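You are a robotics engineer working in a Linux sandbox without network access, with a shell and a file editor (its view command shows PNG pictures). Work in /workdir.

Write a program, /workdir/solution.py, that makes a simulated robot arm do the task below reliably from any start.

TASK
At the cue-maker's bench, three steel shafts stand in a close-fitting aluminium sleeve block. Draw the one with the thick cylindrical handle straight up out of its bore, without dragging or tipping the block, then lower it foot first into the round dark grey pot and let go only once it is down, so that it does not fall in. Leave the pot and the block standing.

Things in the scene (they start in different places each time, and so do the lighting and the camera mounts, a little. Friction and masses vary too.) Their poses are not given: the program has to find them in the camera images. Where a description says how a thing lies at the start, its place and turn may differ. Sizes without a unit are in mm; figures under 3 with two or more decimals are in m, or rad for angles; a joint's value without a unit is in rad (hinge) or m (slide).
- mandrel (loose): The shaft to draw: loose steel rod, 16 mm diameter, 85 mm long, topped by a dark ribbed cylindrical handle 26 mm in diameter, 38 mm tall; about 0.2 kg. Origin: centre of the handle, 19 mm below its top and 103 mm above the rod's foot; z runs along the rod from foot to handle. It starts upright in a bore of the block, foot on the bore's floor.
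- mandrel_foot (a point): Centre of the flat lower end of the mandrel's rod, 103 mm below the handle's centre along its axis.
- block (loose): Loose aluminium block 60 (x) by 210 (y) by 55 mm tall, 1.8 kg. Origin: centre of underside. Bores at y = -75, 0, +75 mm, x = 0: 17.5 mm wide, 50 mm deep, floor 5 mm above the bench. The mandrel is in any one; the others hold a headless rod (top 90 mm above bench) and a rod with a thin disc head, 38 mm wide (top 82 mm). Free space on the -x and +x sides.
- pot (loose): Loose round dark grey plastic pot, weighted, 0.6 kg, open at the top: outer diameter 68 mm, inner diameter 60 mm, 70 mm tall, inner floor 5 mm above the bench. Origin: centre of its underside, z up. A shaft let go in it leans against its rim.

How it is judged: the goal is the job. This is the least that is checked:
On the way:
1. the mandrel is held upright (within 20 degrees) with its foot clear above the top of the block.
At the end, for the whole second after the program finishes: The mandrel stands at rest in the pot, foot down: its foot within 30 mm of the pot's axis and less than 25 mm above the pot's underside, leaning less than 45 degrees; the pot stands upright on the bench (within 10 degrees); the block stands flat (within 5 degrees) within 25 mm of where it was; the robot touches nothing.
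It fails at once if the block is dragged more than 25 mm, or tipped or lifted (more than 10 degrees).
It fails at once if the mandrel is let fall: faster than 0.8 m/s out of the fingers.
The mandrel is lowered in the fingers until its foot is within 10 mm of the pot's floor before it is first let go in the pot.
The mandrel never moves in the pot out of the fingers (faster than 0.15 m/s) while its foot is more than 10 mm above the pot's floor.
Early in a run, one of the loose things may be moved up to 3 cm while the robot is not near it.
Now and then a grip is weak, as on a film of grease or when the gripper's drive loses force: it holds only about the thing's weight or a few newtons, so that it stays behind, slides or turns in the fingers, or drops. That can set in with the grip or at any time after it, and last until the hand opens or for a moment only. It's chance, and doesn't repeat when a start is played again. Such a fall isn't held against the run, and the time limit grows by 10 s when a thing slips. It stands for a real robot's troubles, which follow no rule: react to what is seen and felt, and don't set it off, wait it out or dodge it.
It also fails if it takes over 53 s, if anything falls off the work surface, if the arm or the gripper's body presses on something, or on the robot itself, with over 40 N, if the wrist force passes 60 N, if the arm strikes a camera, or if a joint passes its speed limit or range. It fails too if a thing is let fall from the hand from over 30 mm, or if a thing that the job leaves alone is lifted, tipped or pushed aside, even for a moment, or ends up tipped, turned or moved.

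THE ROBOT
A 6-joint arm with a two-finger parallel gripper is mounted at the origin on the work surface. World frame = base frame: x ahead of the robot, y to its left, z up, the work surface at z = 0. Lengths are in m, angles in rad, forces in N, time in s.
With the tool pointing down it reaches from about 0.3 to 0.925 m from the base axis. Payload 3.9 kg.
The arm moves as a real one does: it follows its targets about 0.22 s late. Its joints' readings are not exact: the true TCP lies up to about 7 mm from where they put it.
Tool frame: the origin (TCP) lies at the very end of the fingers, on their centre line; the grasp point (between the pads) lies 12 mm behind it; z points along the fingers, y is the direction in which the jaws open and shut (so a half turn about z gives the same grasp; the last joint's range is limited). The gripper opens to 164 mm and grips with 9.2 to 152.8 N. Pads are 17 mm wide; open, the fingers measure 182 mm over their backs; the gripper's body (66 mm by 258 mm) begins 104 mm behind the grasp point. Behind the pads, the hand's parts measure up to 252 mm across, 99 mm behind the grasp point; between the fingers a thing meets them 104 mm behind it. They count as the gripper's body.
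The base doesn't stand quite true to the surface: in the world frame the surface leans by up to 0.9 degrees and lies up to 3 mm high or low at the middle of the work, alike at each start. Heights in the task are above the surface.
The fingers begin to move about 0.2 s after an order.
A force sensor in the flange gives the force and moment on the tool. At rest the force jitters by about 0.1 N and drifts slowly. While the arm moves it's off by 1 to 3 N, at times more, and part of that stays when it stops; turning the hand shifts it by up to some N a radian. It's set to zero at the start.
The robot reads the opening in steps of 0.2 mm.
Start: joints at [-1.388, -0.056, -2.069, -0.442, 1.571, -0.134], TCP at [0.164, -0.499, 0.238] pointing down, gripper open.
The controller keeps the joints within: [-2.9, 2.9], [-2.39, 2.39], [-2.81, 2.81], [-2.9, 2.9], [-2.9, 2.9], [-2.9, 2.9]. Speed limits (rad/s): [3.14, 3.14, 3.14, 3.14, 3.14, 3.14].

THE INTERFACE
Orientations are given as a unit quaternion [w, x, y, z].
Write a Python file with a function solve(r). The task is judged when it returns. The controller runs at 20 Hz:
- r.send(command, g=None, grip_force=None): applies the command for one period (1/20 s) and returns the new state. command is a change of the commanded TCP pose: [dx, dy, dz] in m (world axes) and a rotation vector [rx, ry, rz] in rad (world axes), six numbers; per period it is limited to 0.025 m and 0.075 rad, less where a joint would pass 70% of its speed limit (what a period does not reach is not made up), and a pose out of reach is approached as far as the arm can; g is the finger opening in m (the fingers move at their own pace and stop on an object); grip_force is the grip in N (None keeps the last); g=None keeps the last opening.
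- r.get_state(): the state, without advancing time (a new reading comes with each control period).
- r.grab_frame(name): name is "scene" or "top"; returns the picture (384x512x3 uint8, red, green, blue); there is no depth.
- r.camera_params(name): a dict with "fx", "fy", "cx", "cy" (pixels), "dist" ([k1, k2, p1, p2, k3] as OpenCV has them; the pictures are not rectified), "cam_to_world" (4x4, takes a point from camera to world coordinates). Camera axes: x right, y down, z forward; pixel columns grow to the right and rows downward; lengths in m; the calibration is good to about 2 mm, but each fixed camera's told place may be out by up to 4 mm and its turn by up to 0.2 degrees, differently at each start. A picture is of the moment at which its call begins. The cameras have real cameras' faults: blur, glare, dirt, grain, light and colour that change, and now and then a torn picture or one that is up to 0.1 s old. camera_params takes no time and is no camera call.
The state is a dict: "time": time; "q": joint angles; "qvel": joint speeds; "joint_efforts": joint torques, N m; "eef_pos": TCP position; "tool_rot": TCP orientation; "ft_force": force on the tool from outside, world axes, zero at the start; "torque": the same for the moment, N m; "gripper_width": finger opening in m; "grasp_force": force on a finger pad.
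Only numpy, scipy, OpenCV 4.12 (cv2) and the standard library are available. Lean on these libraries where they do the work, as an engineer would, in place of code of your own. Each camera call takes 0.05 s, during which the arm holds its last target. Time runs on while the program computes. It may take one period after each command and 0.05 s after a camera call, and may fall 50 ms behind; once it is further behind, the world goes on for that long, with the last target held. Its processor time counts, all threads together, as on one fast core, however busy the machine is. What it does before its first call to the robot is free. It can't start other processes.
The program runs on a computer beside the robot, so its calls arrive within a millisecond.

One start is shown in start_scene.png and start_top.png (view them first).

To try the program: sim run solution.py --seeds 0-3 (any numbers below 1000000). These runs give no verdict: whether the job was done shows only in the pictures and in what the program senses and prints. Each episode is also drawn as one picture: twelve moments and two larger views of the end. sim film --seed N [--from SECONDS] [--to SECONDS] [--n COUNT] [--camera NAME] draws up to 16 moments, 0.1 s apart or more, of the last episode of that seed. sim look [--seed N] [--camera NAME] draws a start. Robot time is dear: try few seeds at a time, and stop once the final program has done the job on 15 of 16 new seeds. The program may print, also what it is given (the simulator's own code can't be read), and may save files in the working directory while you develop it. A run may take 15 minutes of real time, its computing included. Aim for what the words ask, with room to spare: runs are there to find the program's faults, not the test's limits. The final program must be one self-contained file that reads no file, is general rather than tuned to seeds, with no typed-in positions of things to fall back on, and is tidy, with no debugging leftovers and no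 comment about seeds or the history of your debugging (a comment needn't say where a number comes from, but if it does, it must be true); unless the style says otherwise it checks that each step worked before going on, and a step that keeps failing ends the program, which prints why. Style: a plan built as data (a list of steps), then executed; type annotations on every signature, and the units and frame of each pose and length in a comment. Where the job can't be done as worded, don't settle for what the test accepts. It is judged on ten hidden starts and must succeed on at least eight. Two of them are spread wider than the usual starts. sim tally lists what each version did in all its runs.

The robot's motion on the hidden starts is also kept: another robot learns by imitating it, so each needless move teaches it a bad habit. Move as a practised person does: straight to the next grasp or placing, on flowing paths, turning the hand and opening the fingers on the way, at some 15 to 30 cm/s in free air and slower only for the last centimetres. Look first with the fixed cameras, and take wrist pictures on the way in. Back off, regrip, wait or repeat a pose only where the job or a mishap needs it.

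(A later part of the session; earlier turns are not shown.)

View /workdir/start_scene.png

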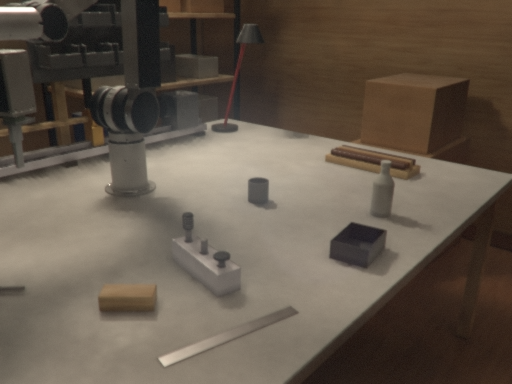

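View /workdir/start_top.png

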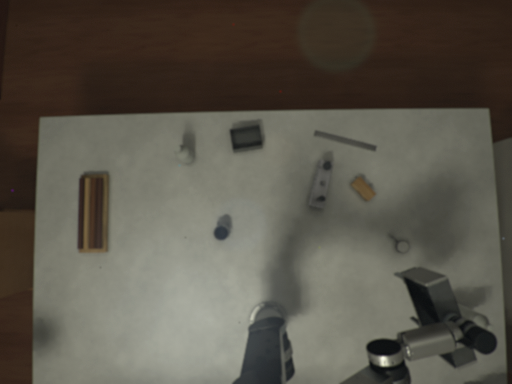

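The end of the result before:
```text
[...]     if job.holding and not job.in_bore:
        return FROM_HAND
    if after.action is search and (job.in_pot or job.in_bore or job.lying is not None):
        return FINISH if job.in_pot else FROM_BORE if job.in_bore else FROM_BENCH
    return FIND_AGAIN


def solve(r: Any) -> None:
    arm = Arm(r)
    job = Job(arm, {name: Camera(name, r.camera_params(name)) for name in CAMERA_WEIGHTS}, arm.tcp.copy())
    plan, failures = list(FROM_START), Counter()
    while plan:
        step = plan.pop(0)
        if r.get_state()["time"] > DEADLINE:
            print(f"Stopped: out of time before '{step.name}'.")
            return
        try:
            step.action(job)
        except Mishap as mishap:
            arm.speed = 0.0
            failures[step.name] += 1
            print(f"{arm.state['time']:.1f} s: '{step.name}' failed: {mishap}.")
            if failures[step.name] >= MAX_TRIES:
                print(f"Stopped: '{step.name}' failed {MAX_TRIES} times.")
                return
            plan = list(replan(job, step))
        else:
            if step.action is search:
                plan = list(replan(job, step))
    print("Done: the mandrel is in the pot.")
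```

```bash
cd /workdir && cat -n solution.py | sed -n 1,520p
```

```bash
cd /workdir && cat -n solution.py | sed -n 520,1100p
```

```text
     1	"""Draw the handled mandrel out of the sleeve block and stand it in the pot.
     2	
     3	Things are found by fitting their outlines to both fixed cameras. On the way
     4	in, the hand is fitted to the same pictures, which cancels the errors of the
     5	cameras and of the joint readings. The work is a list of steps; after a mishap
     6	the mandrel is looked for and a new list is made for where it is.
     7	
     8	Units are m, rad, N and s. Everything is in the world (robot base) frame unless
     9	a comment says otherwise. A "pose" of a thing is [x, y, z, yaw]. "Seen" places
    10	are where the cameras put them, "arm" places where the joint readings do.
    11	"""
    12	from __future__ import annotations
    13	
    14	from collections import Counter
    15	from dataclasses import dataclass, field
    16	from functools import partial
    17	from itertools import product
    18	from typing import Any, Callable, Iterator, Sequence
    19	
    20	import cv2
    21	import numpy as np
    22	from scipy import ndimage
    23	from scipy.spatial.transform import Rotation
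    24	
    25	cv2.setNumThreads(1)
    26	
    27	Array = np.ndarray
    28	UP = np.array([0.0, 0.0, 1.0])  # unit vector, world frame
    29	
    30	# Sizes of the things, m, each in its own frame.
    31	HANDLE_RADIUS, HANDLE_LENGTH = 0.013, 0.038
    32	ROD_RADIUS = 0.008
    33	FOOT_DROP = 0.103  # handle's centre to foot
    34	STANDING_HEIGHT = 0.108  # handle's centre above the bench, in a bore or in the pot
    35	BLOCK_SIZE = np.array([0.060, 0.210, 0.055])
    36	BORE_PITCH, BORE_DEPTH = 0.075, 0.050
    37	DISC_RADIUS, DISC_THICKNESS, DISC_TOP = 0.019, 0.008, 0.082
    38	PLAIN_ROD_TOP = 0.090
    39	POT_RADIUS, POT_MOUTH, POT_HEIGHT, POT_DEPTH = 0.034, 0.031, 0.070, 0.065
    40	# Disc rod, plain rod and block centre, in bore pitches from the mandrel along the block.
    41	LAYOUTS = ((1, 2, 1), (2, 1, 1), (1, -1, 0))
    42	
    43	# The hand, m, tool frame.
    44	BODY_SIZE = np.array([0.066, 0.251, 0.135])  # the housing, as it shows in the pictures
    45	BODY_START = 0.116  # behind the TCP
    46	PANEL_HALF_WIDTH, PANEL_START, PANEL_END = 0.120, 0.133, 0.251  # the black panel on the body's face
    47	SENSOR_LEVER = 0.31  # force sensor to the pads
    48	# A finger's outline, measured in the pictures: (outward from the pad's face, behind the TCP).
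    49	FINGER_CORNERS = np.array([(0.003, 0.097), (0.003, 0.066), (0.0, 0.064), (0.0, 0.0),
    50	                           (0.0085, 0.0), (0.0145, 0.097), (0.044, 0.097)])
    51	FINGER_HALF_WIDTH = 0.0085
    52	GRASP_DEPTH, LYING_DEPTH = 0.016, 0.007  # TCP past the handle's centre
    53	OPENING, LYING_OPENING = 0.060, 0.046
    54	EMPTY_WIDTH = 0.020  # a narrower opening has no handle in it
    55	
    56	# The arm, m, fitted to its joint and pose readings.
    57	WRIST_LEVER = 0.305  # TCP to the wrist, where the last two axes cross
    58	WRIST_LINK = 0.223  # wrist to the forearm's end
    59	WRIST_OFFSET = 0.070  # wrist to the left of the arm's plane
    60	
    61	PERIOD, LAG = 0.05, 0.22  # s
    62	CRUISE, DRAW_SPEED, CREEP = 0.27, 0.12, 0.013  # m/s
    63	ACCELERATION = 0.7  # m/s^2
    64	TURN_RATE = 0.8  # rad/s
    65	GRIP, FIRM_GRIP = 18.0, 60.0  # N
    66	TOUCH_FORCE, BUMP_FORCE = 2.5, 7.0  # N
    67	REACH = (0.30, 0.925)  # m from the base axis
    68	LAST_JOINT_RANGE = 2.4  # rad, well short of its limit
    69	MAX_TRIES = 3
    70	DEADLINE = 63.0  # s, with the allowance for a slip
    71	CAMERA_WEIGHTS = {"scene": 1.0, "top": 0.15}  # in triangulation; the scene camera has the finer pixels
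    72	LYING_WEIGHTS = {"scene": 0.4, "top": 0.6}
    73	
    74	
    75	class Mishap(Exception):
    76	    """A step did not work; the message says why."""
    77	
    78	
    79	# ------------------------------------------------------------------ geometry
    80	
    81	def unit(v: Array) -> Array:
    82	    return v / (np.linalg.norm(v, axis=-1, keepdims=True) + 1e-9)
    83	
    84	
    85	def level(v: Array) -> Array:
    86	    """The horizontal part of world vectors."""
    87	    return v * np.array([1.0, 1.0, 0.0])
    88	
    89	
    90	def heading(yaw: Array) -> Array:
    91	    """Horizontal unit vectors, world frame, for angles from +x (rad)."""
    92	    return np.stack([np.cos(yaw), np.sin(yaw), np.zeros_like(yaw)], axis=-1)
    93	
    94	
    95	def polyline(corners: Sequence[Sequence[float]] | Array, pieces: Sequence[int]) -> Array:
    96	    """The corners joined up, each leg cut into so many pieces."""
    97	    legs = [np.linspace(a, b, n, endpoint=False) for a, b, n in zip(corners, corners[1:], pieces)]
    98	    return np.vstack(legs + [corners[-1]])
    99	
   100	
   101	FINGER = polyline(FINGER_CORNERS, [3, 1, 6, 2, 8, 4])
   102	FINGERTIP = FINGER[10:15]  # its end and the last of its back
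   103	PANEL = polyline([(side * PANEL_HALF_WIDTH, back) for side, back in (
   104	    (-1, PANEL_END), (1, PANEL_END), (1, PANEL_START), (-1, PANEL_START), (-1, PANEL_END))], [10, 5, 10, 5])
   105	
   106	
   107	def cylinder_outline(eye: Array, centre: Array, axis: Array, radius: float, length: float) -> Array:
   108	    """Silhouettes (..., n, 3) of cylinders, clockwise as seen from eye. World frame, m."""
   109	    along = np.sum((eye - centre) * axis, axis=-1, keepdims=True)
   110	    near_end = axis * np.where(along < 0, -1.0, 1.0)
   111	    facing = unit(eye - centre - along * axis)
   112	    arc = np.linspace(0, np.pi, 6)
   113	    half = np.vstack([np.c_[-np.cos(arc), -np.sin(arc), np.full(6, 0.5)],
   114	                      [(1, 0, 0.25), (1, 0, 0), (1, 0, -0.25)]]) * (radius, radius, length)
   115	    basis = np.stack(np.broadcast_arrays(np.cross(near_end, facing), facing, near_end), axis=-2)
   116	    return centre[..., None, :] + np.vstack([half, -half, half[:1]]) @ basis
   117	
   118	
   119	BOX_RIM = polyline([(1, 1, 1), (1, -1, 1), (-1, -1, 1), (-1, 1, 1), (1, 1, 1)], [8, 3, 8, 3])
   120	BOX_SKIRT = polyline([(1, -1, 1), (1, -1, 0), (1, 1, 0), (-1, 1, 0), (-1, 1, 1)], [2, 8, 3, 2])
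   121	
   122	
   123	def box_outlines(eye: Array, base: Array, along: Array, size: Array) -> tuple[Array, Array]:
   124	    """Top rim and visible lower edges of upright boxes; base is the underside's centre (world, m)."""
   125	    halves = [side * np.sign(np.sum((eye - base) * side, axis=-1, keepdims=True)) * span / 2
   126	              for side, span in ((np.cross(along, UP), size[0]), (along, size[1]))]
   127	    basis = np.stack(np.broadcast_arrays(*halves, UP * size[2]), axis=-2)
   128	    return base[..., None, :] + BOX_RIM @ basis, base[..., None, :] + BOX_SKIRT @ basis
   129	
   130	
   131	# -------------------------------------------------------------------- vision
   132	
   133	class Camera:
   134	    """A fixed camera, as a pinhole once its pictures are undistorted."""
   135	
   136	    def __init__(self, name: str, params: dict[str, Any]) -> None:
   137	        lens = np.array([[params["fx"], 0, params["cx"]], [0, params["fy"], params["cy"]], [0, 0, 1.0]])
   138	        to_world = np.asarray(params["cam_to_world"])
   139	        self.name = name
   140	        self.eye = to_world[:3, 3]  # world frame, m
   141	        self.matrix = lens @ np.linalg.inv(to_world)[:3]
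   142	        self.maps = cv2.initUndistortRectifyMap(lens, np.asarray(params["dist"]), None, lens,
   143	                                                (512, 384), cv2.CV_32FC1)
   144	
   145	    def project(self, points: Array) -> Array:
   146	        """World points (m) to pixels."""
   147	        pixels = cv2.perspectiveTransform(points.reshape(1, -1, 3).astype(np.float32), self.matrix)
   148	        return pixels.reshape(*points.shape[:-1], 2)
   149	
   150	
   151	class View:
   152	    """The gradients of log brightness in a picture, or in the median of several."""
   153	
   154	    def __init__(self, camera: Camera, pictures: Sequence[Array]) -> None:
   155	        logs = [np.log(cv2.cvtColor(p, cv2.COLOR_RGB2GRAY).astype(np.float32) + 10) for p in pictures]
   156	        image = np.median([g - g.mean() for g in logs], axis=0) if len(logs) > 1 else logs[0]
   157	        image = cv2.remap(image, *camera.maps, cv2.INTER_LINEAR, borderMode=cv2.BORDER_REPLICATE)
   158	        image = cv2.GaussianBlur(image, (0, 0), 0.7)
   159	        self.camera, self.eye = camera, camera.eye
   160	        self.gradient = cv2.merge([cv2.Sobel(image, -1, 1, 0, scale=1 / 8),
   161	                                   cv2.Sobel(image, -1, 0, 1, scale=1 / 8)])
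   162	
   163	    def _steps(self, outline: Array, faint: float) -> tuple[Array, Array]:
   164	        """Outward brightening (-1..1) across each piece of the outlines, and its share of the length."""
   165	        pixels = self.camera.project(outline)
   166	        piece = np.diff(pixels, axis=-2)
   167	        middle = pixels[..., :-1, :] + piece / 2
   168	        slope = cv2.remap(self.gradient, middle.reshape(-1, *middle.shape[-2:]), None,
   169	                          cv2.INTER_LINEAR).reshape(middle.shape)
   170	        length = np.hypot(piece[..., 0], piece[..., 1]) + 1e-6
   171	        across = (slope[..., 0] * piece[..., 1] - slope[..., 1] * piece[..., 0]) / length
   172	        strength = np.hypot(slope[..., 0], slope[..., 1])
   173	        step = 0.85 * across / (strength + faint) + 0.15 * across / (strength + 0.15) * 1.5
   174	        return step, length / length.sum(axis=-1, keepdims=True)
   175	
   176	    def dark_inside(self, outline: Array) -> Array:
   177	        """How well clockwise outlines (world, m) enclose something dark, -1..1."""
   178	        step, share = self._steps(outline, 0.04)
   179	        return np.sum(step * share, axis=-1)
   180	
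   181	    def on_edges(self, outline: Array) -> Array:
   182	        """How well outlines (world, m) run along edges of either sign, 0..1."""
   183	        step, share = self._steps(outline, 0.012)
   184	        return np.sum(step * step * share, axis=-1)
   185	
   186	
   187	Score = Callable[[View, Array], Array]
   188	
   189	
   190	def pot_score(view: View, pose: Array) -> Array:
   191	    """pose: the centre of the pot's underside. From above, its dark mouth shows better than its wall."""
   192	    base = pose[..., :3]
   193	    wall = cylinder_outline(view.eye, base + UP * POT_HEIGHT / 2, UP, POT_RADIUS, POT_HEIGHT)
   194	    mouth = base[..., None, :] + UP * POT_HEIGHT + POT_MOUTH * heading(np.linspace(2 * np.pi, 0, 17))
   195	    steepness = 0.8 * unit(base - view.eye)[..., 2] ** 2
   196	    return (1 - steepness) * view.dark_inside(wall) + steepness * view.dark_inside(mouth)
   197	
   198	
   199	def handle_score(view: View, pose: Array, axis: Array = UP) -> Array:
   200	    """pose: the handle's centre; axis: from foot to handle."""
   201	    return view.dark_inside(cylinder_outline(view.eye, pose[..., :3], axis, HANDLE_RADIUS, HANDLE_LENGTH))
   202	
   203	
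   204	def mandrel_score(view: View, pose: Array, axis: Array) -> Array:
   205	    """pose: the handle's centre; axis: from foot to handle."""
   206	    bare = FOOT_DROP - HANDLE_LENGTH / 2  # m
   207	    rod = cylinder_outline(view.eye, pose[..., :3] - axis * (FOOT_DROP - bare / 2), axis, ROD_RADIUS, bare)
   208	    return 0.55 * handle_score(view, pose, axis) + 0.45 * view.on_edges(rod)
   209	
   210	
   211	def lying_axis(yaw: Array) -> Array:
   212	    """Foot-to-handle unit vector, world frame, of a mandrel lying on the bench."""
   213	    return unit(heading(yaw) + UP * (HANDLE_RADIUS - ROD_RADIUS) / (FOOT_DROP - HANDLE_LENGTH / 2))
   214	
   215	
   216	def lying_score(view: View, pose: Array) -> Array:
   217	    """pose: the handle's centre and the foot-to-handle heading."""
   218	    return mandrel_score(view, pose, lying_axis(pose[..., 3]))
   219	
   220	
   221	def block_score(view: View, pose: Array, layout: tuple[int, int, int]) -> Array:
   222	    """pose: the centre of the standing mandrel's handle and the heading of the row of bores."""
   223	    along = heading(pose[..., 3])
   224	    disc, rod, base = (pose[..., :3] - UP * STANDING_HEIGHT + along * BORE_PITCH * n for n in layout)
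   225	    bare = PLAIN_ROD_TOP - BLOCK_SIZE[2]  # m
   226	    disc = cylinder_outline(view.eye, disc + UP * (DISC_TOP - DISC_THICKNESS / 2), UP, DISC_RADIUS, DISC_THICKNESS)
   227	    rod = cylinder_outline(view.eye, rod + UP * (PLAIN_ROD_TOP - bare / 2), UP, ROD_RADIUS, bare)
   228	    rim, skirt = box_outlines(view.eye, base, along, BLOCK_SIZE)
   229	    return (0.28 * handle_score(view, pose) + 0.2 * view.dark_inside(disc) + 0.07 * view.on_edges(rod)
   230	            + 0.27 * view.on_edges(rim) + 0.18 * view.on_edges(skirt))
   231	
   232	
   233	def front_score(view: View, tcp: Array, jaw: Array, width: float, finger: Array = FINGER) -> Array:
   234	    """The fingers and the panel, pointing down and seen side on; tcp in the world frame, width in m."""
   235	    facing = np.cross(jaw, UP)
   236	    facing *= np.sign(facing @ (view.eye - tcp.reshape(-1, 3)[0]))
   237	    right = np.cross(UP, facing)
   238	
   239	    def fit(profile: Array, nearer: float) -> Array:
   240	        """profile: (rightward, upward) from the TCP, nearer the camera by so much, m."""
   241	        return view.dark_inside(tcp[..., None, :] + facing * nearer + profile @ np.array([right, UP]))
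   242	
   243	    finger = finger + (width / 2, 0)
   244	    fingers = fit(finger[::-1], FINGER_HALF_WIDTH) + fit(finger * (-1, 1), FINGER_HALF_WIDTH)
   245	    return 0.3 * fingers + 0.4 * fit(PANEL, BODY_SIZE[0] / 2)
   246	
   247	
   248	def body_score(view: View, tcp: Array, jaw: Array) -> Array:
   249	    """The gripper's body, pointing down and seen from above; tcp in the world frame."""
   250	    rim, skirt = box_outlines(view.eye, tcp + UP * BODY_START, unit(level(jaw)), BODY_SIZE)
   251	    return 0.7 * view.on_edges(rim) + 0.3 * view.on_edges(skirt)
   252	
   253	
   254	def best_fit(score: Callable[[Array], Array], start: Array, strides: Array,
   255	             counts: Sequence[int], levels: int = 3) -> tuple[Array, float]:
   256	    """Search start +- counts * strides (one row per direction), then ever finer about the best."""
   257	    for _ in range(levels):
   258	        grid = np.stack(np.meshgrid(*[np.arange(-n, n + 1) for n in counts]), axis=-1)
   259	        trials = start + grid.reshape(-1, len(counts)) @ strides
   260	        scores = score(trials)
   261	        start, strides, counts = trials[np.argmax(scores)], strides / 3, [min(n, 2) for n in counts]
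   262	    return start, float(scores.max())
   263	
   264	
   265	def bench_axes(view: View, point: Array) -> Array:
   266	    """Two level unit steps at a point (world), sideways and away, stretched to look equally long."""
   267	    ray = unit(point - view.eye)
   268	    away = unit(level(ray) + (1e-6, 0, 0))
   269	    return np.array([np.cross(away, UP), away / abs(ray[2])])
   270	
   271	
   272	def fit_on_bench(view: View, score: Score, pose: Array, span: float,
   273	                 turns: int = 0, levels: int = 3) -> tuple[Array, float]:
   274	    """Best pose at the same height, within span (m) across the view and so many 4 degree turns."""
   275	    stride = 0.003  # m
   276	    strides = np.diag([0, 0, 0, np.radians(4)])[[0, 1, 3]]
   277	    strides[:2, :3] = bench_axes(view, pose[:3]) * stride
   278	    count = round(span / stride)
   279	    return best_fit(partial(score, view), pose, strides, (count, count, turns), levels)
   280	
   281	
   282	def triangulate(points: dict[str, Array], rays: dict[str, Array]) -> Array:
   283	    """The point (world, m) nearest each camera's line through its point along its unit ray."""
   284	    across = {name: CAMERA_WEIGHTS[name] * (np.eye(3) - np.outer(ray, ray)) for name, ray in rays.items()}
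   285	    return np.linalg.solve(sum(across.values()), sum(across[name] @ points[name] for name in across))
   286	
   287	
   288	class Thing:
   289	    """A thing fitted in both cameras, and followed afterwards in case it is moved."""
   290	
   291	    def __init__(self, views: Sequence[View], score: Score, pose: Array, turns: int = 0) -> None:
   292	        fits = {v.camera.name: fit_on_bench(v, score, pose, 0.021, turns) for v in views}
   293	        points = {name: fit[0][:3] for name, fit in fits.items()}
   294	        rays = {v.camera.name: unit(points[v.camera.name] - v.eye) for v in views}
   295	        self.score, self.turns, self.fits = score, turns, fits
   296	        self.origin = triangulate(points, rays)  # seen, m
   297	        miss = sum(np.linalg.norm(np.cross(self.origin - points[n], rays[n])) for n in rays)  # m
   298	        self.quality = np.mean([fit[1] for fit in fits.values()]) - 15 * max(0.0, miss - 0.012)
   299	        self.shifts = [np.zeros(4)] * 3  # changes of pose, the latest last
   300	
   301	    @property
   302	    def shift(self) -> Array:
   303	        return np.median(self.shifts[-3:], axis=0)
   304	
   305	    @property
   306	    def place(self) -> Array:
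   307	        """Where it is seen now, world frame, m."""
   308	        return self.origin + self.shift[:3]
   309	
   310	    @property
   311	    def in_doubt(self) -> bool:
   312	        """Whether the last picture showed a move that no other has confirmed."""
   313	        return bool(np.linalg.norm((self.shifts[-1] - self.shift)[:3]) > 0.004)
   314	
   315	    def track(self, view: View) -> None:
   316	        """Note any move. A view in which the thing is hidden is ignored."""
   317	        pose, first_score = self.fits[view.camera.name]
   318	        unmoved_score = self.score(view, pose + self.shift)
   319	        if unmoved_score > 0.88 * first_score:
   320	            self.shifts.append(self.shift)
   321	            return
   322	        moved, score = fit_on_bench(view, self.score, pose + self.shift, 0.035, 2 * self.turns)
   323	        if score > max(0.78 * first_score, unmoved_score + 0.08):
   324	            self.shifts.append(moved - pose)
   325	
   326	
   327	class Pot(Thing):
   328	    """The pot; its place is the centre of its underside."""
   329	
   330	    def __init__(self, views: Sequence[View], pose: Array) -> None:
   331	        super().__init__(views, pot_score, pose)
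   332	
   333	    def distance(self, points: Array) -> Array:
   334	        """How far seen points (m) are from it, m."""
   335	        local = points - self.place
   336	        return np.maximum(np.linalg.norm(level(local), axis=-1) - POT_RADIUS, local[..., 2] - POT_HEIGHT)
   337	
   338	
   339	class Block(Thing):
   340	    """The block with its three shafts; its place is the centre of the standing mandrel's handle."""
   341	
   342	    def __init__(self, views: Sequence[View], pose: Array, layout: tuple[int, int, int]) -> None:
   343	        super().__init__(views, partial(block_score, layout=layout), pose, turns=1)
   344	        self.layout = layout
   345	
   346	    def distance(self, points: Array) -> Array:
   347	        """How far seen points (m) are from a box round the block and the other two shafts, m."""
   348	        along = heading(self.fits["top"][0][3] + self.shift[3])
   349	        base = self.place - UP * STANDING_HEIGHT + along * BORE_PITCH * self.layout[2]
   350	        local = (points - base) @ np.array([np.cross(along, UP), along, UP]).T
   351	        return np.max(np.abs(local) - (BLOCK_SIZE[0] / 2, BLOCK_SIZE[1] / 2, PLAIN_ROD_TOP), axis=-1)
   352	
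   353	
   354	def likely_places(views: Sequence[View], score: Score, height: float, stride: float, count: int) -> Array:
   355	    """The poses within reach, at a height (m), that score best in both views together."""
   356	    poses = np.stack(np.meshgrid(np.arange(0.1, REACH[1], stride), np.arange(-0.75, 0.75, stride),
   357	                                 [height], [0.0]), axis=-1)[:, :, 0, 0]
   358	    radius = np.hypot(poses[..., 0], poses[..., 1])
   359	    reachable = (radius > REACH[0] - 0.05) & (radius < REACH[1])
   360	    nearby = np.stack(np.meshgrid(np.arange(-5, 6), np.arange(-5, 6)), axis=-1) * stride
   361	    total = np.zeros(radius.shape)
   362	    for view in views:
   363	        scores = np.zeros(radius.shape)
   364	        scores[reachable] = score(view, poses[reachable])
   365	        to_view = np.linalg.inv(bench_axes(view, poses[reachable].mean(axis=0)[:3])[:, :2])
   366	        leeway = np.linalg.norm(nearby @ to_view, axis=-1) <= 0.013  # the cameras disagree this much, m
   367	        total += ndimage.gaussian_filter(ndimage.maximum_filter(scores, footprint=leeway), 0.8)
   368	    peaks = reachable & (total == ndimage.maximum_filter(total, 7))
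   369	    return poses[peaks][np.argsort(-total[peaks])[:count]]
   370	
   371	
   372	def find_pot(views: Sequence[View]) -> Pot:
   373	    pots = [Pot(views, pose) for pose in likely_places(views, pot_score, 0.0, 0.009, 4)]
   374	    return max(pots, key=lambda pot: pot.quality)
   375	
   376	
   377	def find_block(views: Sequence[View]) -> Block:
   378	    """Try every heading and order of shafts about each likely handle, and refine the best."""
   379	    spins = np.outer(np.radians(np.arange(0, 360, 3)), (0, 0, 0, 1))
   380	    guesses = []
   381	    for pose in likely_places(views, handle_score, STANDING_HEIGHT, 0.007, 10):
   382	        anchors = [fit_on_bench(view, handle_score, pose, 0.014, levels=2)[0] for view in views]
   383	        for layout in LAYOUTS:
   384	            scores = sum(block_score(view, anchor + spins, layout) for view, anchor in zip(views, anchors))
   385	            guesses.append((scores.max(), pose + spins[np.argmax(scores)], layout))
   386	    guesses.sort(key=lambda guess: -guess[0])
   387	    blocks = [Block(views, pose, layout) for _, pose, layout in guesses[:4]]
   388	    return max(blocks, key=lambda block: block.quality)
   389	
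   390	
   391	def find_lying(views: Sequence[View], first_views: Sequence[View], block: Block, pot: Pot) -> tuple[Array, float]:
   392	    """Seen pose and quality of the mandrel on its side; what the first pictures showed doesn't count.
   393	
   394	    The bench's height and each camera's error are interpolated between the block and the pot.
   395	    """
   396	    first = {view.camera.name: view for view in first_views}
   397	    span = level(pot.origin - block.origin)
   398	
   399	    def between(at_block: Array, at_pot: Array, pose: Array) -> Array:
   400	        share = np.clip((pose[..., :3] - block.origin) @ span / (span @ span), 0, 1)[..., None]
   401	        return pose + np.r_[at_block, 0] * (1 - share) + np.r_[at_pot, 0] * share
   402	
   403	    rises = UP * (block.origin[2] - STANDING_HEIGHT), UP * pot.origin[2]  # of the bench, m
   404	
   405	    def novelty(score: Score, view: View, pose: Array) -> Array:
   406	        name = view.camera.name
   407	        errors = (thing.fits[name][0][:3] - thing.origin + rise for thing, rise in zip((block, pot), rises))
   408	        shown = between(*errors, pose)
   409	        with_pot = pot.shift * (pot.distance(pose[..., :3]) < 0.05)[..., None]
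   410	        return score(view, shown) - 0.6 * np.maximum(score(first[name], shown - with_pot), 0)
   411	
   412	    def any_handle(view: View, pose: Array) -> Array:
   413	        return np.max([handle_score(view, pose, axis) for axis in heading(np.radians([0.0, 60.0, 120.0]))], axis=0)
   414	
   415	    def both_views(pose: Array) -> Array:
   416	        spine = pose[:, :3] - np.linspace(0, FOOT_DROP, 5)[:, None, None] * lying_axis(pose[:, 3])
   417	        impossible = np.minimum(pot.distance(spine), block.distance(spine)).min(axis=0) < 0
   418	        return sum(LYING_WEIGHTS[v.camera.name] * novelty(lying_score, v, pose) for v in views) - impossible
   419	
   420	    strides = np.diag([0.005, 0.005, 0, np.radians(9)])[[0, 1, 3]]
   421	    fits = [best_fit(both_views, pose, strides, (3, 3, 20))
   422	            for pose in likely_places(views, partial(novelty, any_handle), HANDLE_RADIUS, 0.009, 5)]
   423	    pose, quality = max(fits, key=lambda fit: fit[1])
   424	    return between(*rises, pose), quality
   425	
   426	
   427	# -------------------------------------------------------------------- motion
   428	
   429	def tool_rotation(attitude: Array) -> Rotation:
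   430	    """attitude: [yaw, tilt], rad. Yaw is the heading of tool x; tilt leans the wrist that way."""
   431	    return Rotation.from_euler("ZYX", [attitude[0], attitude[1], np.pi])
   432	
   433	
   434	def base_swing(wrist: Array) -> float:
   435	    """The first joint's angle (rad) for a place of the wrist (world, m)."""
   436	    return np.arctan2(wrist[1], wrist[0]) - np.arcsin(WRIST_OFFSET / max(np.hypot(*wrist[:2]), WRIST_OFFSET))
   437	
   438	
   439	def feasible(tcp: Array, attitude: Array) -> bool:
   440	    """Whether the arm takes a pose (world, m; rad) with ease, the forearm's end well above the bench."""
   441	    tool = tool_rotation(attitude).apply((0, 0, 1))
   442	    wrist = tcp - tool * WRIST_LEVER
   443	    swing = base_swing(wrist)
   444	    link = np.cross(tool, heading(swing + np.pi / 2))  # vanishes where the wrist is singular
   445	    forearm_end = wrist - unit(link) * WRIST_LINK
   446	    out, height = forearm_end @ heading(swing), forearm_end[2]  # m
   447	    return bool(np.linalg.norm(link) > 0.33 and height > 0.21 and 0.15 < out < 0.72
   448	                and abs(swing - attitude[0]) < LAST_JOINT_RANGE)
   449	
   450	
   451	def rounded_path(points: Sequence[Array], blend: float) -> Array:
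   452	    """Close-set points along a polyline, each corner rounded from up to blend (m) before it."""
   453	    t = np.linspace(0, 1, 25)[:, None]
   454	    path = [points[0]]
   455	    for i in range(1, len(points) - 1):
   456	        corner, ends = points[i], []
   457	        for j in (i - 1, i + 1):
   458	            leg = points[j] - corner
   459	            room = np.linalg.norm(leg) * (1.0 if j in (0, len(points) - 1) else 0.5)
   460	            ends.append(corner + unit(leg) * min(room, blend + 2 * np.linalg.norm(level(unit(leg))) * blend))
   461	        path.extend((1 - t) ** 2 * ends[0] + 2 * t * (1 - t) * corner + t ** 2 * ends[1])
   462	    path = np.array(path + [points[-1]])
   463	    run = np.r_[0, np.cumsum(np.linalg.norm(np.diff(path, axis=0), axis=1))]
   464	    marks = np.linspace(0, run[-1], max(3, int(run[-1] / 0.002)))
   465	    return np.stack([np.interp(marks, run, column) for column in path.T], axis=-1)
   466	
   467	
   468	class Arm:
   469	    """The commanded hand. Its places are arm places: world frame as the joint readings have it, m."""
   470	
   471	    def __init__(self, robot: Any) -> None:
   472	        self.robot = robot
   473	        self.state = robot.get_state()
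   474	        self.target = self.tcp.copy()
   475	        tool_x = Rotation.from_quat(self.state["tool_rot"], scalar_first=True).apply((1, 0, 0))
   476	        self.attitude = np.array([np.arctan2(tool_x[1], tool_x[0]), 0.0])
   477	        self.speed = 0.0  # along the path, m/s
   478	        self.trim = np.zeros(3)  # sidestep wanted from the path being followed, m
   479	        self.opening: float | None = None  # m
   480	        self.grip_force = GRIP
   481	        self.history: list[dict[str, Any]] = [self.state]
   482	
   483	    @property
   484	    def tcp(self) -> Array:
   485	        return np.asarray(self.state["eef_pos"])
   486	
   487	    @property
   488	    def width(self) -> float:
   489	        return self.state["gripper_width"]
   490	
   491	    def usual(self, key: str, count: int = 8) -> Array:
   492	        """The median of a sensor's last readings, leaving out the two newest."""
   493	        return np.median([state[key] for state in self.history[-count - 2:-2] or self.history], axis=0)
   494	
   495	    def send(self, target: Array | None = None, attitude: Array | None = None) -> None:
   496	        """One period towards a target (m) and attitude (rad); None holds the last one."""
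   497	        move = np.zeros(3) if target is None else target - self.target
   498	        turn = np.zeros(2) if attitude is None else attitude - self.attitude
   499	        move *= min(1.0, 0.024 / (np.linalg.norm(move) + 1e-9))
   500	        turn *= min(1.0, 0.07 / (np.linalg.norm(turn) + 1e-9))
   501	        rotation = tool_rotation(self.attitude + turn) * tool_rotation(self.attitude).inv()
   502	        self.state = self.robot.send(np.r_[move, rotation.as_rotvec()], self.opening, self.grip_force)
   503	        self.target, self.attitude = self.target + move, self.attitude + turn
   504	        self.history.append(self.state)
   505	
   506	    def stop(self, relief: float, periods: int) -> None:
   507	        """End a vertical move relief (m) above where the lagging hand has got to, and let it settle."""
   508	        place, self.speed = level(self.target) + UP * (self.tcp[2] + relief), 0.0
   509	        for _ in range(periods):
   510	            self.send(place)
   511	
   512	    def wait_for(self, done: Callable[[], bool], seconds: float) -> bool:
   513	        """Hold still until done, or for so long at most."""
   514	        self.speed = 0.0
   515	        for _ in range(round(seconds / PERIOD)):
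   516	            if done():
   517	                break
   518	            self.send()
   519	        return done()
   520
```

```text
   520	
   521	    def follow(self, points: Sequence[Array], speed: float, end_speed: float = 0.0, blend: float = 0.04,
   522	               attitude: Array | None = None, turning: tuple[float, float] = (0.0, 0.8),
   523	               braking: float = ACCELERATION) -> Iterator[float]:
   524	        """Flow from the present target through points (m), yielding the length left each period.
   525	
   526	        The hand turns to attitude over the share of the path given by turning. Between
   527	        periods the caller may take a picture, change trim or stop.
   528	        """
   529	        path = rounded_path([self.target, *points], blend)
   530	        chords = np.diff(path, axis=0)
   531	        run = np.r_[0, np.cumsum(np.linalg.norm(chords, axis=1) + 1e-9)]
   532	        turn = np.zeros(2) if attitude is None else attitude - self.attitude
   533	        share = np.clip((run / run[-1] - turning[0]) / (turning[1] - turning[0]), 0, 1)
   534	        attitudes = self.attitude + np.outer(share * share * (3 - 2 * share), turn)
   535	        bend = np.linalg.norm(np.diff(unit(chords), axis=0), axis=1) / np.diff(run)[1:]
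   536	        twist = np.linalg.norm(np.gradient(attitudes, run, axis=0), axis=1)
   537	        limit = np.minimum(speed, TURN_RATE / (twist + 1e-6))
   538	        limit[1:-1] = np.minimum(limit[1:-1], np.sqrt(ACCELERATION / (bend + 1e-6)))
   539	        limit[-1] = end_speed or min(speed, 0.02)
   540	        limit = np.sqrt(np.minimum.accumulate((limit ** 2 + 2 * braking * run)[::-1])[::-1] - 2 * braking * run)
   541	
   542	        self.trim, sidestep, done = np.zeros(3), np.zeros(3), 0.0
   543	        clock = self.robot.get_state()["time"]
   544	        while done < run[-1] or (end_speed == 0 and np.linalg.norm(self.trim - sidestep) > 0.001):
   545	            now = self.robot.get_state()["time"]
   546	            span, clock = min(now - clock + PERIOD, 2 * PERIOD), now + PERIOD  # makes up for a picture
   547	            owed = self.trim - sidestep
   548	            sidestep += owed * min(0.6, 0.1 * span / (np.linalg.norm(owed) + 1e-9))
   549	            held_back = np.linalg.norm(level(owed)) > 0.01 and run[-1] - done < 0.13
   550	            wanted = CREEP if held_back else np.interp(done + self.speed * span / 2, run, limit)
   551	            self.speed = min(wanted, self.speed + ACCELERATION * span)
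   552	            done = min(run[-1], done + self.speed * span)
   553	            self.send(np.array([np.interp(done, run, column) for column in path.T]) + sidestep,
   554	                      np.array([np.interp(done, run, column) for column in attitudes.T]))
   555	            yield run[-1] - done
   556	        self.speed = min(self.speed, end_speed)
   557	
   558	
   559	# --------------------------------------------------------------------- steps
   560	
   561	@dataclass
   562	class Job:
   563	    """What the steps know and share."""
   564	    arm: Arm
   565	    cameras: dict[str, Camera]
   566	    home: Array  # TCP at the start, arm place, m
   567	    first_views: list[View] = field(default_factory=list)
   568	    pot: Pot | None = None
   569	    block: Block | None = None
   570	    lying: Array | None = None  # seen pose of the handle, if the mandrel has fallen on the bench
   571	    in_bore: bool = True  # the foot is known to be in its bore
   572	    in_pot: bool = False  # the foot is known to be below the pot's rim
   573	    set_back: bool = False  # it has been set back in its bore for a new grip
   574	    hand_errors: dict[str, list[Array]] = field(default_factory=dict)  # seen less arm place, m, by camera
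   575	    hand_error: Array = field(default_factory=lambda: np.zeros(3))  # the same, from both cameras
   576	    hold: Array = field(default_factory=lambda: np.zeros(3))  # handle's centre in the tool frame, m
   577	    upright: Array = field(default_factory=lambda: np.zeros(2))  # attitude that holds it upright, rad
   578	    slide: float = 0.0  # how far it has slid down in the fingers, m
   579	    free_torque: Array = field(default_factory=lambda: np.zeros(3))  # wrist moment touching nothing, N m
   580	
   581	    @property
   582	    def holding(self) -> bool:
   583	        return self.arm.opening == 0 and EMPTY_WIDTH < self.arm.width < 2 * HANDLE_RADIUS + 0.005
   584	
   585	    def tcp_for(self, handle: Array) -> Array:
   586	        """Arm place of the TCP that puts the held, upright handle's centre at a seen place, m."""
   587	        return handle - tool_rotation(self.upright).apply(self.hold) + UP * self.slide - self.hand_error
   588	
   589	    def survey(self, count: int) -> list[View]:
   590	        """Both cameras' views of a still scene, each the median of count pictures."""
   591	        rounds = [[self.arm.robot.grab_frame(name) for name in self.cameras] for _ in range(count)]
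   592	        return [View(camera, pictures) for camera, pictures in zip(self.cameras.values(), zip(*rounds))]
   593	
   594	    def glance(self, name: str) -> View:
   595	        """One picture on the move, which also keeps track of the pot."""
   596	        view = View(self.cameras[name], [self.arm.robot.grab_frame(name)])
   597	        self.pot.track(view)
   598	        return view
   599	
   600	
   601	def learn_hand_error(job: Job, view: View) -> None:
   602	    """Fit the downward hand to a view; update how far it is seen from where the joint readings put it."""
   603	    tcp, jaw = job.arm.tcp, tool_rotation(job.arm.attitude).apply((0, 1, 0))
   604	    name, rays = view.camera.name, {name: unit(tcp - camera.eye) for name, camera in job.cameras.items()}
   605	    score = (partial(front_score, view, jaw=jaw, width=job.arm.width) if name == "scene"
   606	             else partial(body_score, view, jaw=jaw))
   607	    across = unit(jaw - rays[name] * (rays[name] @ jaw))
   608	    seen, quality = best_fit(score, tcp, np.array([across, np.cross(rays[name], across)]) * 0.002, (9, 9))
   609	    if quality > 0.3:
   610	        job.hand_errors.setdefault(name, []).append(seen - tcp)
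   611	        errors = {name: np.median(job.hand_errors.get(name, [np.zeros(3)])[-3:], axis=0) for name in rays}
   612	        job.hand_error = triangulate(errors, rays)
   613	
   614	
   615	def see_slide(job: Job) -> float:
   616	    """Look how far (m) the upright mandrel has slid down in the downward fingers.
   617	
   618	    Hand and mandrel are fitted together, and a change has to show clearly.
   619	    """
   620	    arm, view = job.arm, job.glance("scene")
   621	    jaw, stride = tool_rotation(arm.attitude).apply((0, 1, 0)), 0.002  # m
   622	    rows, slides = 19, np.arange(19) * stride
   623	    tcps = (arm.tcp + job.hand_error + np.arange(-15, 16)[:, None, None] * stride * jaw
   624	            + (rows // 2 - np.arange(rows + len(slides)))[:, None] * stride * UP)
   625	    hand = 2 * front_score(view, tcps[:, :rows], jaw, arm.width, FINGERTIP)
   626	    mandrel = mandrel_score(view, tcps + UP * GRASP_DEPTH, UP)
   627	    scores = np.array([np.max(hand + mandrel[:, n:n + rows]) for n in range(len(slides))])
   628	    clear = scores.max() > scores[np.abs(slides - job.slide) < 0.005].max() + 0.07
   629	    return float(slides[np.argmax(scores)]) if clear else job.slide
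   630	
   631	
   632	def give_way(job: Job) -> Array:
   633	    """A small level step (m) that eases the sideways force on the downward fingers."""
   634	    force = np.cross(UP, job.arm.state["torque"] - job.free_torque) / SENSOR_LEVER  # N
   635	    return unit(force) * np.clip(np.linalg.norm(force) - 0.4, 0, 6) * 0.00006
   636	
   637	
   638	def check_held(job: Job) -> None:
   639	    """Stop if the hand is empty, so that it doesn't come down on what it has lost."""
   640	    if not job.holding:
   641	        job.arm.stop(0.01, 2)
   642	        raise Mishap("the mandrel slipped out of the fingers")
   643	
   644	
   645	def check_unbumped(job: Job) -> None:
   646	    """Stop, and take the pressure off, if the hand has run into something."""
   647	    arm = job.arm
   648	    if np.linalg.norm(arm.state["ft_force"]) - np.linalg.norm(arm.usual("ft_force")) > BUMP_FORCE:
   649	        arm.speed, back = 0.0, np.asarray(arm.history[-3]["eef_pos"])
   650	        for _ in range(4):
   651	            arm.send(back)
   652	        raise Mishap("the hand ran into something")
   653	
   654	
   655	def over_and_down(start: Array, goal: Array, height: float) -> list[Array]:
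   656	    """Waypoints (m) from start to goal: up if need be, across at a height, and down."""
   657	    rise = [level(start) + UP * height] if start[2] < height - 0.02 else []
   658	    return rise + [level(goal) + UP * height, goal]
   659	
   660	
   661	def touch_down(job: Job, height: float, margin: float, overrun: float, brisk: float, creep: float) -> bool:
   662	    """Lower the TCP until something bears it, and tell whether anything did.
   663	
   664	    It goes at brisk (m/s) to margin above a height, then at creep to overrun below it
   665	    (arm place, m). Only a touch felt while creeping counts.
   666	    """
   667	    arm, loaded = job.arm, job.holding
   668	
   669	    def descend(stop: float, speed: float, end_speed: float) -> bool:
   670	        """Go down to a height (m), unless an upward push comes first."""
   671	        if arm.target[2] > stop:
   672	            for _ in arm.follow([level(arm.target) + UP * stop], speed, end_speed, braking=0.2):
   673	                if loaded:
   674	                    check_held(job)
   675	                if arm.state["ft_force"][2] - arm.usual("ft_force")[2] > TOUCH_FORCE:
   676	                    return True
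   677	        return False
   678	
   679	    if descend(height + margin, brisk, creep):
   680	        arm.stop(0.001, 10)
   681	    while descend(height - overrun - creep * LAG, creep, 0.0):
   682	        free = arm.usual("ft_force")[2]
   683	        arm.stop(0.0005, 3)
   684	        if arm.history[-3]["ft_force"][2] - free > 0.7 * TOUCH_FORCE:  # it outlasted one reading
   685	            return True
   686	    return False
   687	
   688	
   689	def look(job: Job) -> None:
   690	    """Find the pot, the block and which shaft is the mandrel."""
   691	    views = job.survey(3)
   692	    pot, block = find_pot(views), find_block(views)
   693	    if pot.quality < 0.42 or block.quality < 0.42:
   694	        raise Mishap(f"no sure sight of the pot ({pot.quality:.2f}) and the block ({block.quality:.2f})")
   695	    job.first_views, job.pot, job.block = views, pot, block
   696	
   697	
   698	def reach(job: Job) -> None:
   699	    """Bring the open fingers round the handle, side on to the scene camera so that it can centre them."""
   700	    arm, block = job.arm, job.block
   701	    facing = job.cameras["scene"].eye - block.place
   702	    yaws = [yaw for yaw in np.arctan2(facing[1], facing[0]) + np.pi * np.arange(-2, 3)
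   703	            if all(abs(base_swing(thing.place) - yaw) < LAST_JOINT_RANGE for thing in (block, job.pot))]
   704	    yaw = min(yaws, key=lambda option: abs(option - arm.attitude[0]))
   705	    job.upright, job.hold, job.slide = np.array([yaw, 0.0]), np.array([0, 0, -GRASP_DEPTH]), 0.0
   706	    arm.opening, arm.grip_force = OPENING, GRIP
   707	    goal = job.tcp_for(block.place)
   708	    overhead = np.linalg.norm(level(goal - arm.target)) < 0.012 and np.allclose(arm.attitude, job.upright, atol=0.1)
   709	    route = [goal] if overhead else over_and_down(arm.target, goal, goal[2] + 0.1)
   710	    pictures, periods = 0, 0  # taken on the way in, and passed since the last
   711	    for left in arm.follow(route, CRUISE, blend=0.05, attitude=job.upright, braking=0.15):
   712	        check_unbumped(job)
   713	        periods += 1
   714	        descending = np.linalg.norm(level(arm.tcp - arm.target)) < 0.012 and left < 0.1
   715	        if (pictures == 0 and left < 0.13) or (descending and periods >= 2 and pictures < 7):
   716	            name = "top" if pictures in (2, 4, 6) else "scene"
   717	            view = job.glance(name)
   718	            if descending:
   719	                learn_hand_error(job, view)
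   720	            if name == "scene":
   721	                block.track(view)
   722	                if block.in_doubt:
   723	                    block.track(job.glance(name))
   724	            pictures, periods = pictures + 1, 0
   725	            arm.trim = job.tcp_for(block.place) - goal
   726	    if np.linalg.norm(level(arm.tcp - job.tcp_for(block.place))) > 0.012:
   727	        raise Mishap("the fingers did not get to the handle")
   728	
   729	
   730	def grip(job: Job) -> None:
   731	    """Close on the handle; over the block, give way sideways so as not to push it."""
   732	    arm = job.arm
   733	    arm.opening, arm.speed, firm = 0.0, 0.0, 0
   734	    for _ in range(20):
   735	        if arm.width > 2 * HANDLE_RADIUS + 0.02:
   736	            job.free_torque = arm.usual("torque", 3)
   737	        arm.send(arm.target + (give_way(job) if job.in_bore else 0))
   738	        firm += job.holding and arm.state["grasp_force"] > 0.6 * arm.grip_force
   739	        if firm >= 2:
   740	            return
   741	        if arm.width < EMPTY_WIDTH:
   742	            job.in_bore = False
   743	            raise Mishap("the fingers closed without the handle between them")
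   744	    arm.opening = OPENING
   745	    raise Mishap("the grip did not take hold")
   746	
   747	
   748	def draw(job: Job) -> None:
   749	    """Pull straight up until the foot is clear of the block; if it slides, set it back."""
   750	    arm = job.arm
   751	    seat, watched = arm.target[2], job.set_back  # the pictures alone call for one regrip at most
   752	    for _ in arm.follow([arm.target + UP * (BORE_DEPTH + 0.035)], DRAW_SPEED, DRAW_SPEED, braking=0.3):
   753	        lift = arm.tcp[2] - seat
   754	        job.in_bore = lift - job.slide < BORE_DEPTH
   755	        check_held(job)
   756	        check_unbumped(job)
   757	        arm.trim = arm.trim + give_way(job)
   758	        if lift > 0.014 and not watched:
   759	            watched = True
   760	            job.slide = see_slide(job) and see_slide(job)  # a slide has to show twice
   761	        if job.in_bore and (job.slide > 0.006 or arm.state["grasp_force"] < 0.4 * GRIP):
   762	            job.set_back = True
   763	            arm.stop(0.0, 4)
   764	            touch_down(job, seat + job.slide, 0.005, job.slide - 0.005, DRAW_SPEED / 2, 2 * CREEP)
   765	            raise Mishap("the grip is too weak")
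   766	    job.in_bore = False
   767	
   768	
   769	def carry(job: Job) -> None:
   770	    """Arc over to the pot and start down, the foot still above its rim."""
   771	    arm, pot = job.arm, job.pot
   772	    job.in_pot = False
   773	
   774	    def above_rim() -> Array:
   775	        """The TCP's arm place, m."""
   776	        return job.tcp_for(pot.place + UP * (POT_HEIGHT + FOOT_DROP + 0.005))
   777	
   778	    goal = above_rim()
   779	    clear = job.tcp_for(level(job.block.place) + UP * (job.block.place[2] + 0.125))[2]  # TCP height, m
   780	    route = [level(arm.target) + UP * clear, goal + UP * 0.05, goal]
   781	    if arm.target[2] > clear - 0.005 or np.linalg.norm(level(goal - arm.target)) < 0.06:
   782	        route = route[1:]
   783	    looks = [(0.3, "top"), (0.13, "scene")]  # length of path left (m), camera
   784	    for left in arm.follow(route, CRUISE, 0.08, attitude=job.upright, braking=0.4):
   785	        check_held(job)
   786	        check_unbumped(job)
   787	        if looks and left < looks[0][0]:
   788	            name = looks.pop(0)[1]
   789	            if name == "scene" and job.upright[1] == 0:
   790	                job.slide = see_slide(job)
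   791	            else:
   792	                job.glance(name)
   793	            if pot.in_doubt:
   794	                job.glance(name)
   795	            arm.trim = above_rim() - goal
   796	    if np.linalg.norm(level(arm.target - above_rim())) > 0.006:
   797	        raise Mishap("the mandrel is not over the pot")
   798	
   799	
   800	def lower(job: Job) -> None:
   801	    """Go down until the foot stands on the pot's floor."""
   802	    arm = job.arm
   803	    floor = job.tcp_for(job.pot.place + UP * STANDING_HEIGHT)[2]  # TCP height, m
   804	    margin = 0.008 if job.upright[1] == 0 else 0.018  # m; a mandrel picked off the bench is held less exactly
   805	    arm.grip_force = GRIP
   806	    try:
   807	        touched = touch_down(job, floor, margin, margin + 0.003 + job.slide, DRAW_SPEED, CREEP)
   808	    finally:
   809	        job.in_pot = arm.tcp[2] - floor < POT_DEPTH - 0.015
   810	    if not touched:
   811	        raise Mishap("the foot did not meet the pot's floor")
   812	    if arm.tcp[2] - floor + job.slide > POT_DEPTH - 0.018:
   813	        raise Mishap("the foot met the pot's rim")
   814	
   815	
   816	def let_go(job: Job) -> None:
   817	    arm = job.arm
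   818	    arm.opening = OPENING
   819	    if not arm.wait_for(lambda: arm.width > 2 * HANDLE_RADIUS + 0.008, 1.5):
   820	        raise Mishap("the fingers did not open")
   821	
   822	
   823	def withdraw(job: Job) -> None:
   824	    """Rise clear of the handle and see that the mandrel has stayed in the pot."""
   825	    arm = job.arm
   826	    clear = job.pot.place[2] + STANDING_HEIGHT + 0.06 + 0.05 * abs(arm.attitude[1])  # TCP height, m
   827	    if arm.target[2] < clear:
   828	        for _ in arm.follow([level(arm.target) + UP * clear], 0.18):
   829	            check_unbumped(job)
   830	        arm.wait_for(lambda: arm.target[2] - arm.tcp[2] < 0.008, 0.5)
   831	    job.in_pot = any(shows_in_pot(job, job.glance("scene")) for _ in range(3))
   832	    if not job.in_pot:
   833	        raise Mishap("the mandrel does not show in the pot")
   834	
   835	
   836	# ------------------------------------------------------------------ recovery
   837	
   838	def clearance(job: Job, tcp: Array, attitude: Array) -> float:
   839	    """Least distance (m) of the fingers and the body's front from the pot and the block; tcp is seen, m."""
   840	    finger = [(x * (FINGER_HALF_WIDTH + 0.05 * back), side * (LYING_OPENING / 2 + out), -back)
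   841	              for out, back in FINGER for side in (1, -1) for x in (1, -1)]
   842	    body = [(x * BODY_SIZE[0] / 2, y * BODY_SIZE[1], -BODY_START) for y in np.linspace(-0.5, 0.5, 11) for x in (1, -1)]
   843	    points = tcp + tool_rotation(attitude).apply(finger + body)
   844	    return float(min(job.pot.distance(points).min(), job.block.distance(points).min()))
   845	
   846	
   847	def choose_regrasp(job: Job) -> tuple[Array, Array]:
   848	    """Attitudes (rad) for taking the lying mandrel and for holding it upright over the pot.
   849	
   850	    The hand leans over the handle's end to take it, and the other way, over the
   851	    side it came from, to stand it up; so it never has to lie flat.
   852	    """
   853	    course = job.lying[3]  # foot to handle, rad
   854	    swing = np.arccos(lying_axis(course)[2])  # rad
   855	    back = job.block.place - job.pot.place
   856	    options = []
   857	    for lean, half_turns in product(np.radians([28, 20, 12]), range(-3, 4)):
   858	        sign = (-1) ** half_turns
   859	        take = np.array([course + half_turns * np.pi, sign * lean])
   860	        if not feasible(job.lying[:3], take):
   861	            continue
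   862	        cramped = max(0.0, 0.008 - clearance(job, job.lying[:3] - UP * LYING_DEPTH, take))  # m
   863	        for aside, turns in product(np.radians(np.arange(-50, 51, 10)), (-1, 0, 1)):
   864	            yaw = np.arctan2(back[1], back[0]) + aside + np.pi * (sign > 0) + 2 * np.pi * turns
   865	            stand = np.array([yaw, sign * (lean - swing)])
   866	            effort = abs(take[0] - job.arm.attitude[0]) + abs(yaw - take[0]) + 1.5 * abs(aside)
   867	            if feasible(job.pot.place, stand):
   868	                options.append((effort - 12 * lean + 2000 * cramped, take, stand))
   869	    if not options:
   870	        raise Mishap("the mandrel lies where the hand cannot stand it up from")
   871	    return min(options, key=lambda option: option[0])[1:]
   872	
   873	
   874	def reach_lying(job: Job) -> None:
   875	    """Bring the leaning fingers round the lying handle, their tips just above the bench."""
   876	    arm = job.arm
   877	    take, job.upright = choose_regrasp(job)
   878	    job.hold, job.slide = np.array([0, 0, -LYING_DEPTH]), 0.0
   879	    goal = job.lying[:3] - tool_rotation(take).apply(job.hold) - job.hand_error
   880	    arm.opening, arm.grip_force = LYING_OPENING, FIRM_GRIP
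   881	    route = over_and_down(arm.target, goal + UP * 0.045, goal[2] + 0.15)
   882	    for _ in arm.follow(route, CRUISE, DRAW_SPEED / 2, attitude=take, turning=(0.0, 0.75), braking=0.2):
   883	        check_unbumped(job)
   884	    if not touch_down(job, goal[2], 0.005, 0.010, DRAW_SPEED / 2, 0.6 * CREEP):
   885	        raise Mishap("the fingers did not meet the bench")
   886	    if arm.tcp[2] > goal[2] + 0.008:
   887	        raise Mishap("the fingers came down on something beside the mandrel")
   888	    arm.stop(0.0015, 1)
   889	
   890	
   891	def lift(job: Job) -> None:
   892	    """Raise the mandrel off the bench and turn it towards the way it will be stood up."""
   893	    arm = job.arm
   894	    top = job.tcp_for(job.block.place + UP * 0.125)[2]  # TCP height, m
   895	    for _ in arm.follow([level(arm.target) + UP * top], 0.18,
   896	                        attitude=np.array([job.upright[0], 0.0]), turning=(0.45, 1.0)):
   897	        check_held(job)
   898	        check_unbumped(job)
   899	
   900	
   901	def rise(job: Job) -> None:
   902	    """Take the held mandrel straight up again and have a fresh look at the pot."""
   903	    arm = job.arm
   904	    for _ in arm.follow([level(arm.target) + UP * job.tcp_for(job.block.place + UP * 0.125)[2]], DRAW_SPEED):
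   905	        check_held(job)
   906	    for name in (*job.cameras, "scene"):
   907	        job.glance(name)
   908	
   909	
   910	def stand_back(job: Job) -> None:
   911	    """Move the hand towards where it started, out of the cameras' way."""
   912	    arm = job.arm
   913	    way = level(job.home - arm.target)
   914	    goal = level(arm.target) + unit(way) * min(0.42, np.linalg.norm(way)) + UP * job.home[2]
   915	    route = [level(arm.target) + UP * goal[2], goal] if arm.target[2] < goal[2] - 0.08 else [goal]
   916	    yaw = np.clip(arm.attitude[0], *(np.arctan2(goal[1], goal[0]) + np.array([-2.0, 2.0])))
   917	    for _ in arm.follow(route, CRUISE, attitude=np.array([yaw, 0.0]), turning=(0.2, 1.0)):
   918	        check_unbumped(job)
   919	    arm.wait_for(lambda: np.linalg.norm(arm.target - arm.tcp) < 0.01, 0.5)
   920	
   921	
   922	def shows_in_pot(job: Job, scene: View) -> bool:
   923	    """Whether a handle stands or leans above the pot's rim, other than what was there at first."""
   924	    start = np.r_[job.pot.place + UP * (STANDING_HEIGHT - 0.006), 0]  # seen, m, and the lean, rad
   925	    across = unit(np.cross(start[:3] - scene.eye, UP))
   926	    drawn_from = scene.camera.project(job.block.origin)
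   927	
   928	    def new_handle(pose: Array) -> Array:
   929	        axis = UP * np.cos(pose[:, 3:]) + across * np.sin(pose[:, 3:])
   930	        elsewhere = np.linalg.norm(scene.camera.project(pose[:, :3]) - drawn_from, axis=1) > 10
   931	        before = np.maximum(handle_score(job.first_views[0], pose, axis), 0)
   932	        return handle_score(scene, pose, axis) - before * elsewhere
   933	
   934	    strides = np.array([np.r_[across * 0.003, 0], np.r_[UP * 0.003, 0], (0, 0, 0, 0.2)])
   935	    return best_fit(new_handle, start, strides, (18, 7, 3))[1] > 0.48
   936	
   937	
   938	def shows_in_bore(job: Job, scene: View) -> bool:
   939	    """Whether the handle stands over its bore as it did at first."""
   940	    for _ in range(2):
   941	        job.block.track(scene)
   942	    pose = job.block.fits["scene"][0]
   943	    now = fit_on_bench(scene, handle_score, pose + job.block.shift, 0.003)[1]
   944	    return now > 0.75 * handle_score(job.first_views[0], pose)
   945	
   946	
   947	def under_arm(job: Job, point: Array) -> bool:
   948	    """Whether the hand may be hiding a point (world, m) from the top camera."""
   949	    ray = job.cameras["top"].eye - point
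   950	    sight_line = point + np.outer(job.arm.tcp[2] + np.array([0.12, 0.25, 0.4]), ray / ray[2])
   951	    return bool(np.linalg.norm(level(sight_line - job.arm.tcp), axis=1).min() < 0.15)
   952	
   953	
   954	def search(job: Job) -> None:
   955	    """Find out where the mandrel has come to rest: in its bore, in the pot or on the bench."""
   956	    arm, job.lying, last = job.arm, None, None
   957	    if job.in_bore or job.in_pot:
   958	        return
   959	    if np.linalg.norm(level(arm.tcp - job.block.place)) < 0.025 and shows_in_bore(job, job.glance("scene")):
   960	        job.in_bore = True
   961	        return
   962	    stand_back(job)
   963	    while not job.in_bore:
   964	        views = job.survey(1)
   965	        for view in views * 2:
   966	            job.pot.track(view)
   967	        if shows_in_pot(job, views[0]):
   968	            job.in_pot = True
   969	            return
   970	        if arm.robot.get_state()["time"] > DEADLINE:
   971	            raise Mishap("the mandrel has not come to rest")
   972	        pose, quality = find_lying(views, job.first_views, job.block, job.pot)
   973	        if quality > 0.38 and not under_arm(job, pose[:3]):
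   974	            if last is not None and np.linalg.norm((pose - last)[:3]) < 0.004:
   975	                job.lying = pose
   976	                return
   977	            last = pose
   978	        elif shows_in_bore(job, views[0]):
   979	            job.in_bore = True
   980	        elif np.linalg.norm(level(arm.target - job.home)) > 0.02:
   981	            stand_back(job)
   982	        else:
   983	            raise Mishap("the mandrel is nowhere to be seen")
   984	
   985	
   986	# ---------------------------------------------------------------------- plan
   987	
   988	@dataclass(frozen=True)
   989	class Step:
   990	    """A part of the job. Its action checks its own outcome and raises Mishap if that is bad."""
   991	    name: str
   992	    action: Callable[[Job], None]
   993	
   994	
   995	FINISH = [Step("let go", let_go), Step("withdraw", withdraw)]
   996	PLACE = [Step("carry to the pot", carry), Step("lower into the pot", lower), *FINISH]
   997	FROM_BORE = [Step("reach for the handle", reach), Step("grip", grip), Step("draw", draw), *PLACE]
   998	FROM_BENCH = [Step("reach for the lying mandrel", reach_lying), Step("grip", grip), Step("lift", lift), *PLACE]
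   999	FROM_START = [Step("look", look), *FROM_BORE]
  1000	FROM_HAND = [Step("rise", rise), *PLACE]
  1001	FIND_AGAIN = [Step("open the hand", let_go), Step("search", search)]
  1002	
  1003	
  1004	def replan(job: Job, after: Step) -> list[Step]:
  1005	    """The steps that remain after a search, or after any step that failed."""
  1006	    if job.block is None:
  1007	        return FROM_START
  1008	    if job.holding and not job.in_bore:
  1009	        return FROM_HAND
  1010	    if after.action is search and (job.in_pot or job.in_bore or job.lying is not None):
  1011	        return FINISH if job.in_pot else FROM_BORE if job.in_bore else FROM_BENCH
  1012	    return FIND_AGAIN
  1013	
  1014	
  1015	def solve(r: Any) -> None:
  1016	    arm = Arm(r)
  1017	    job = Job(arm, {name: Camera(name, r.camera_params(name)) for name in CAMERA_WEIGHTS}, arm.tcp.copy())
  1018	    plan, failures = list(FROM_START), Counter()
  1019	    while plan:
  1020	        step = plan.pop(0)
  1021	        if r.get_state()["time"] > DEADLINE:
  1022	            print(f"Stopped: out of time before '{step.name}'.")
  1023	            return
  1024	        try:
  1025	            step.action(job)
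  1026	        except Mishap as mishap:
  1027	            arm.speed = 0.0
  1028	            failures[step.name] += 1
  1029	            print(f"{arm.state['time']:.1f} s: '{step.name}' failed: {mishap}.")
  1030	            if failures[step.name] >= MAX_TRIES:
  1031	                print(f"Stopped: '{step.name}' failed {MAX_TRIES} times.")
  1032	                return
  1033	            plan = list(replan(job, step))
  1034	        else:
  1035	            if step.action is search:
  1036	                plan = list(replan(job, step))
  1037	    print("Done: the mandrel is in the pot.")
```

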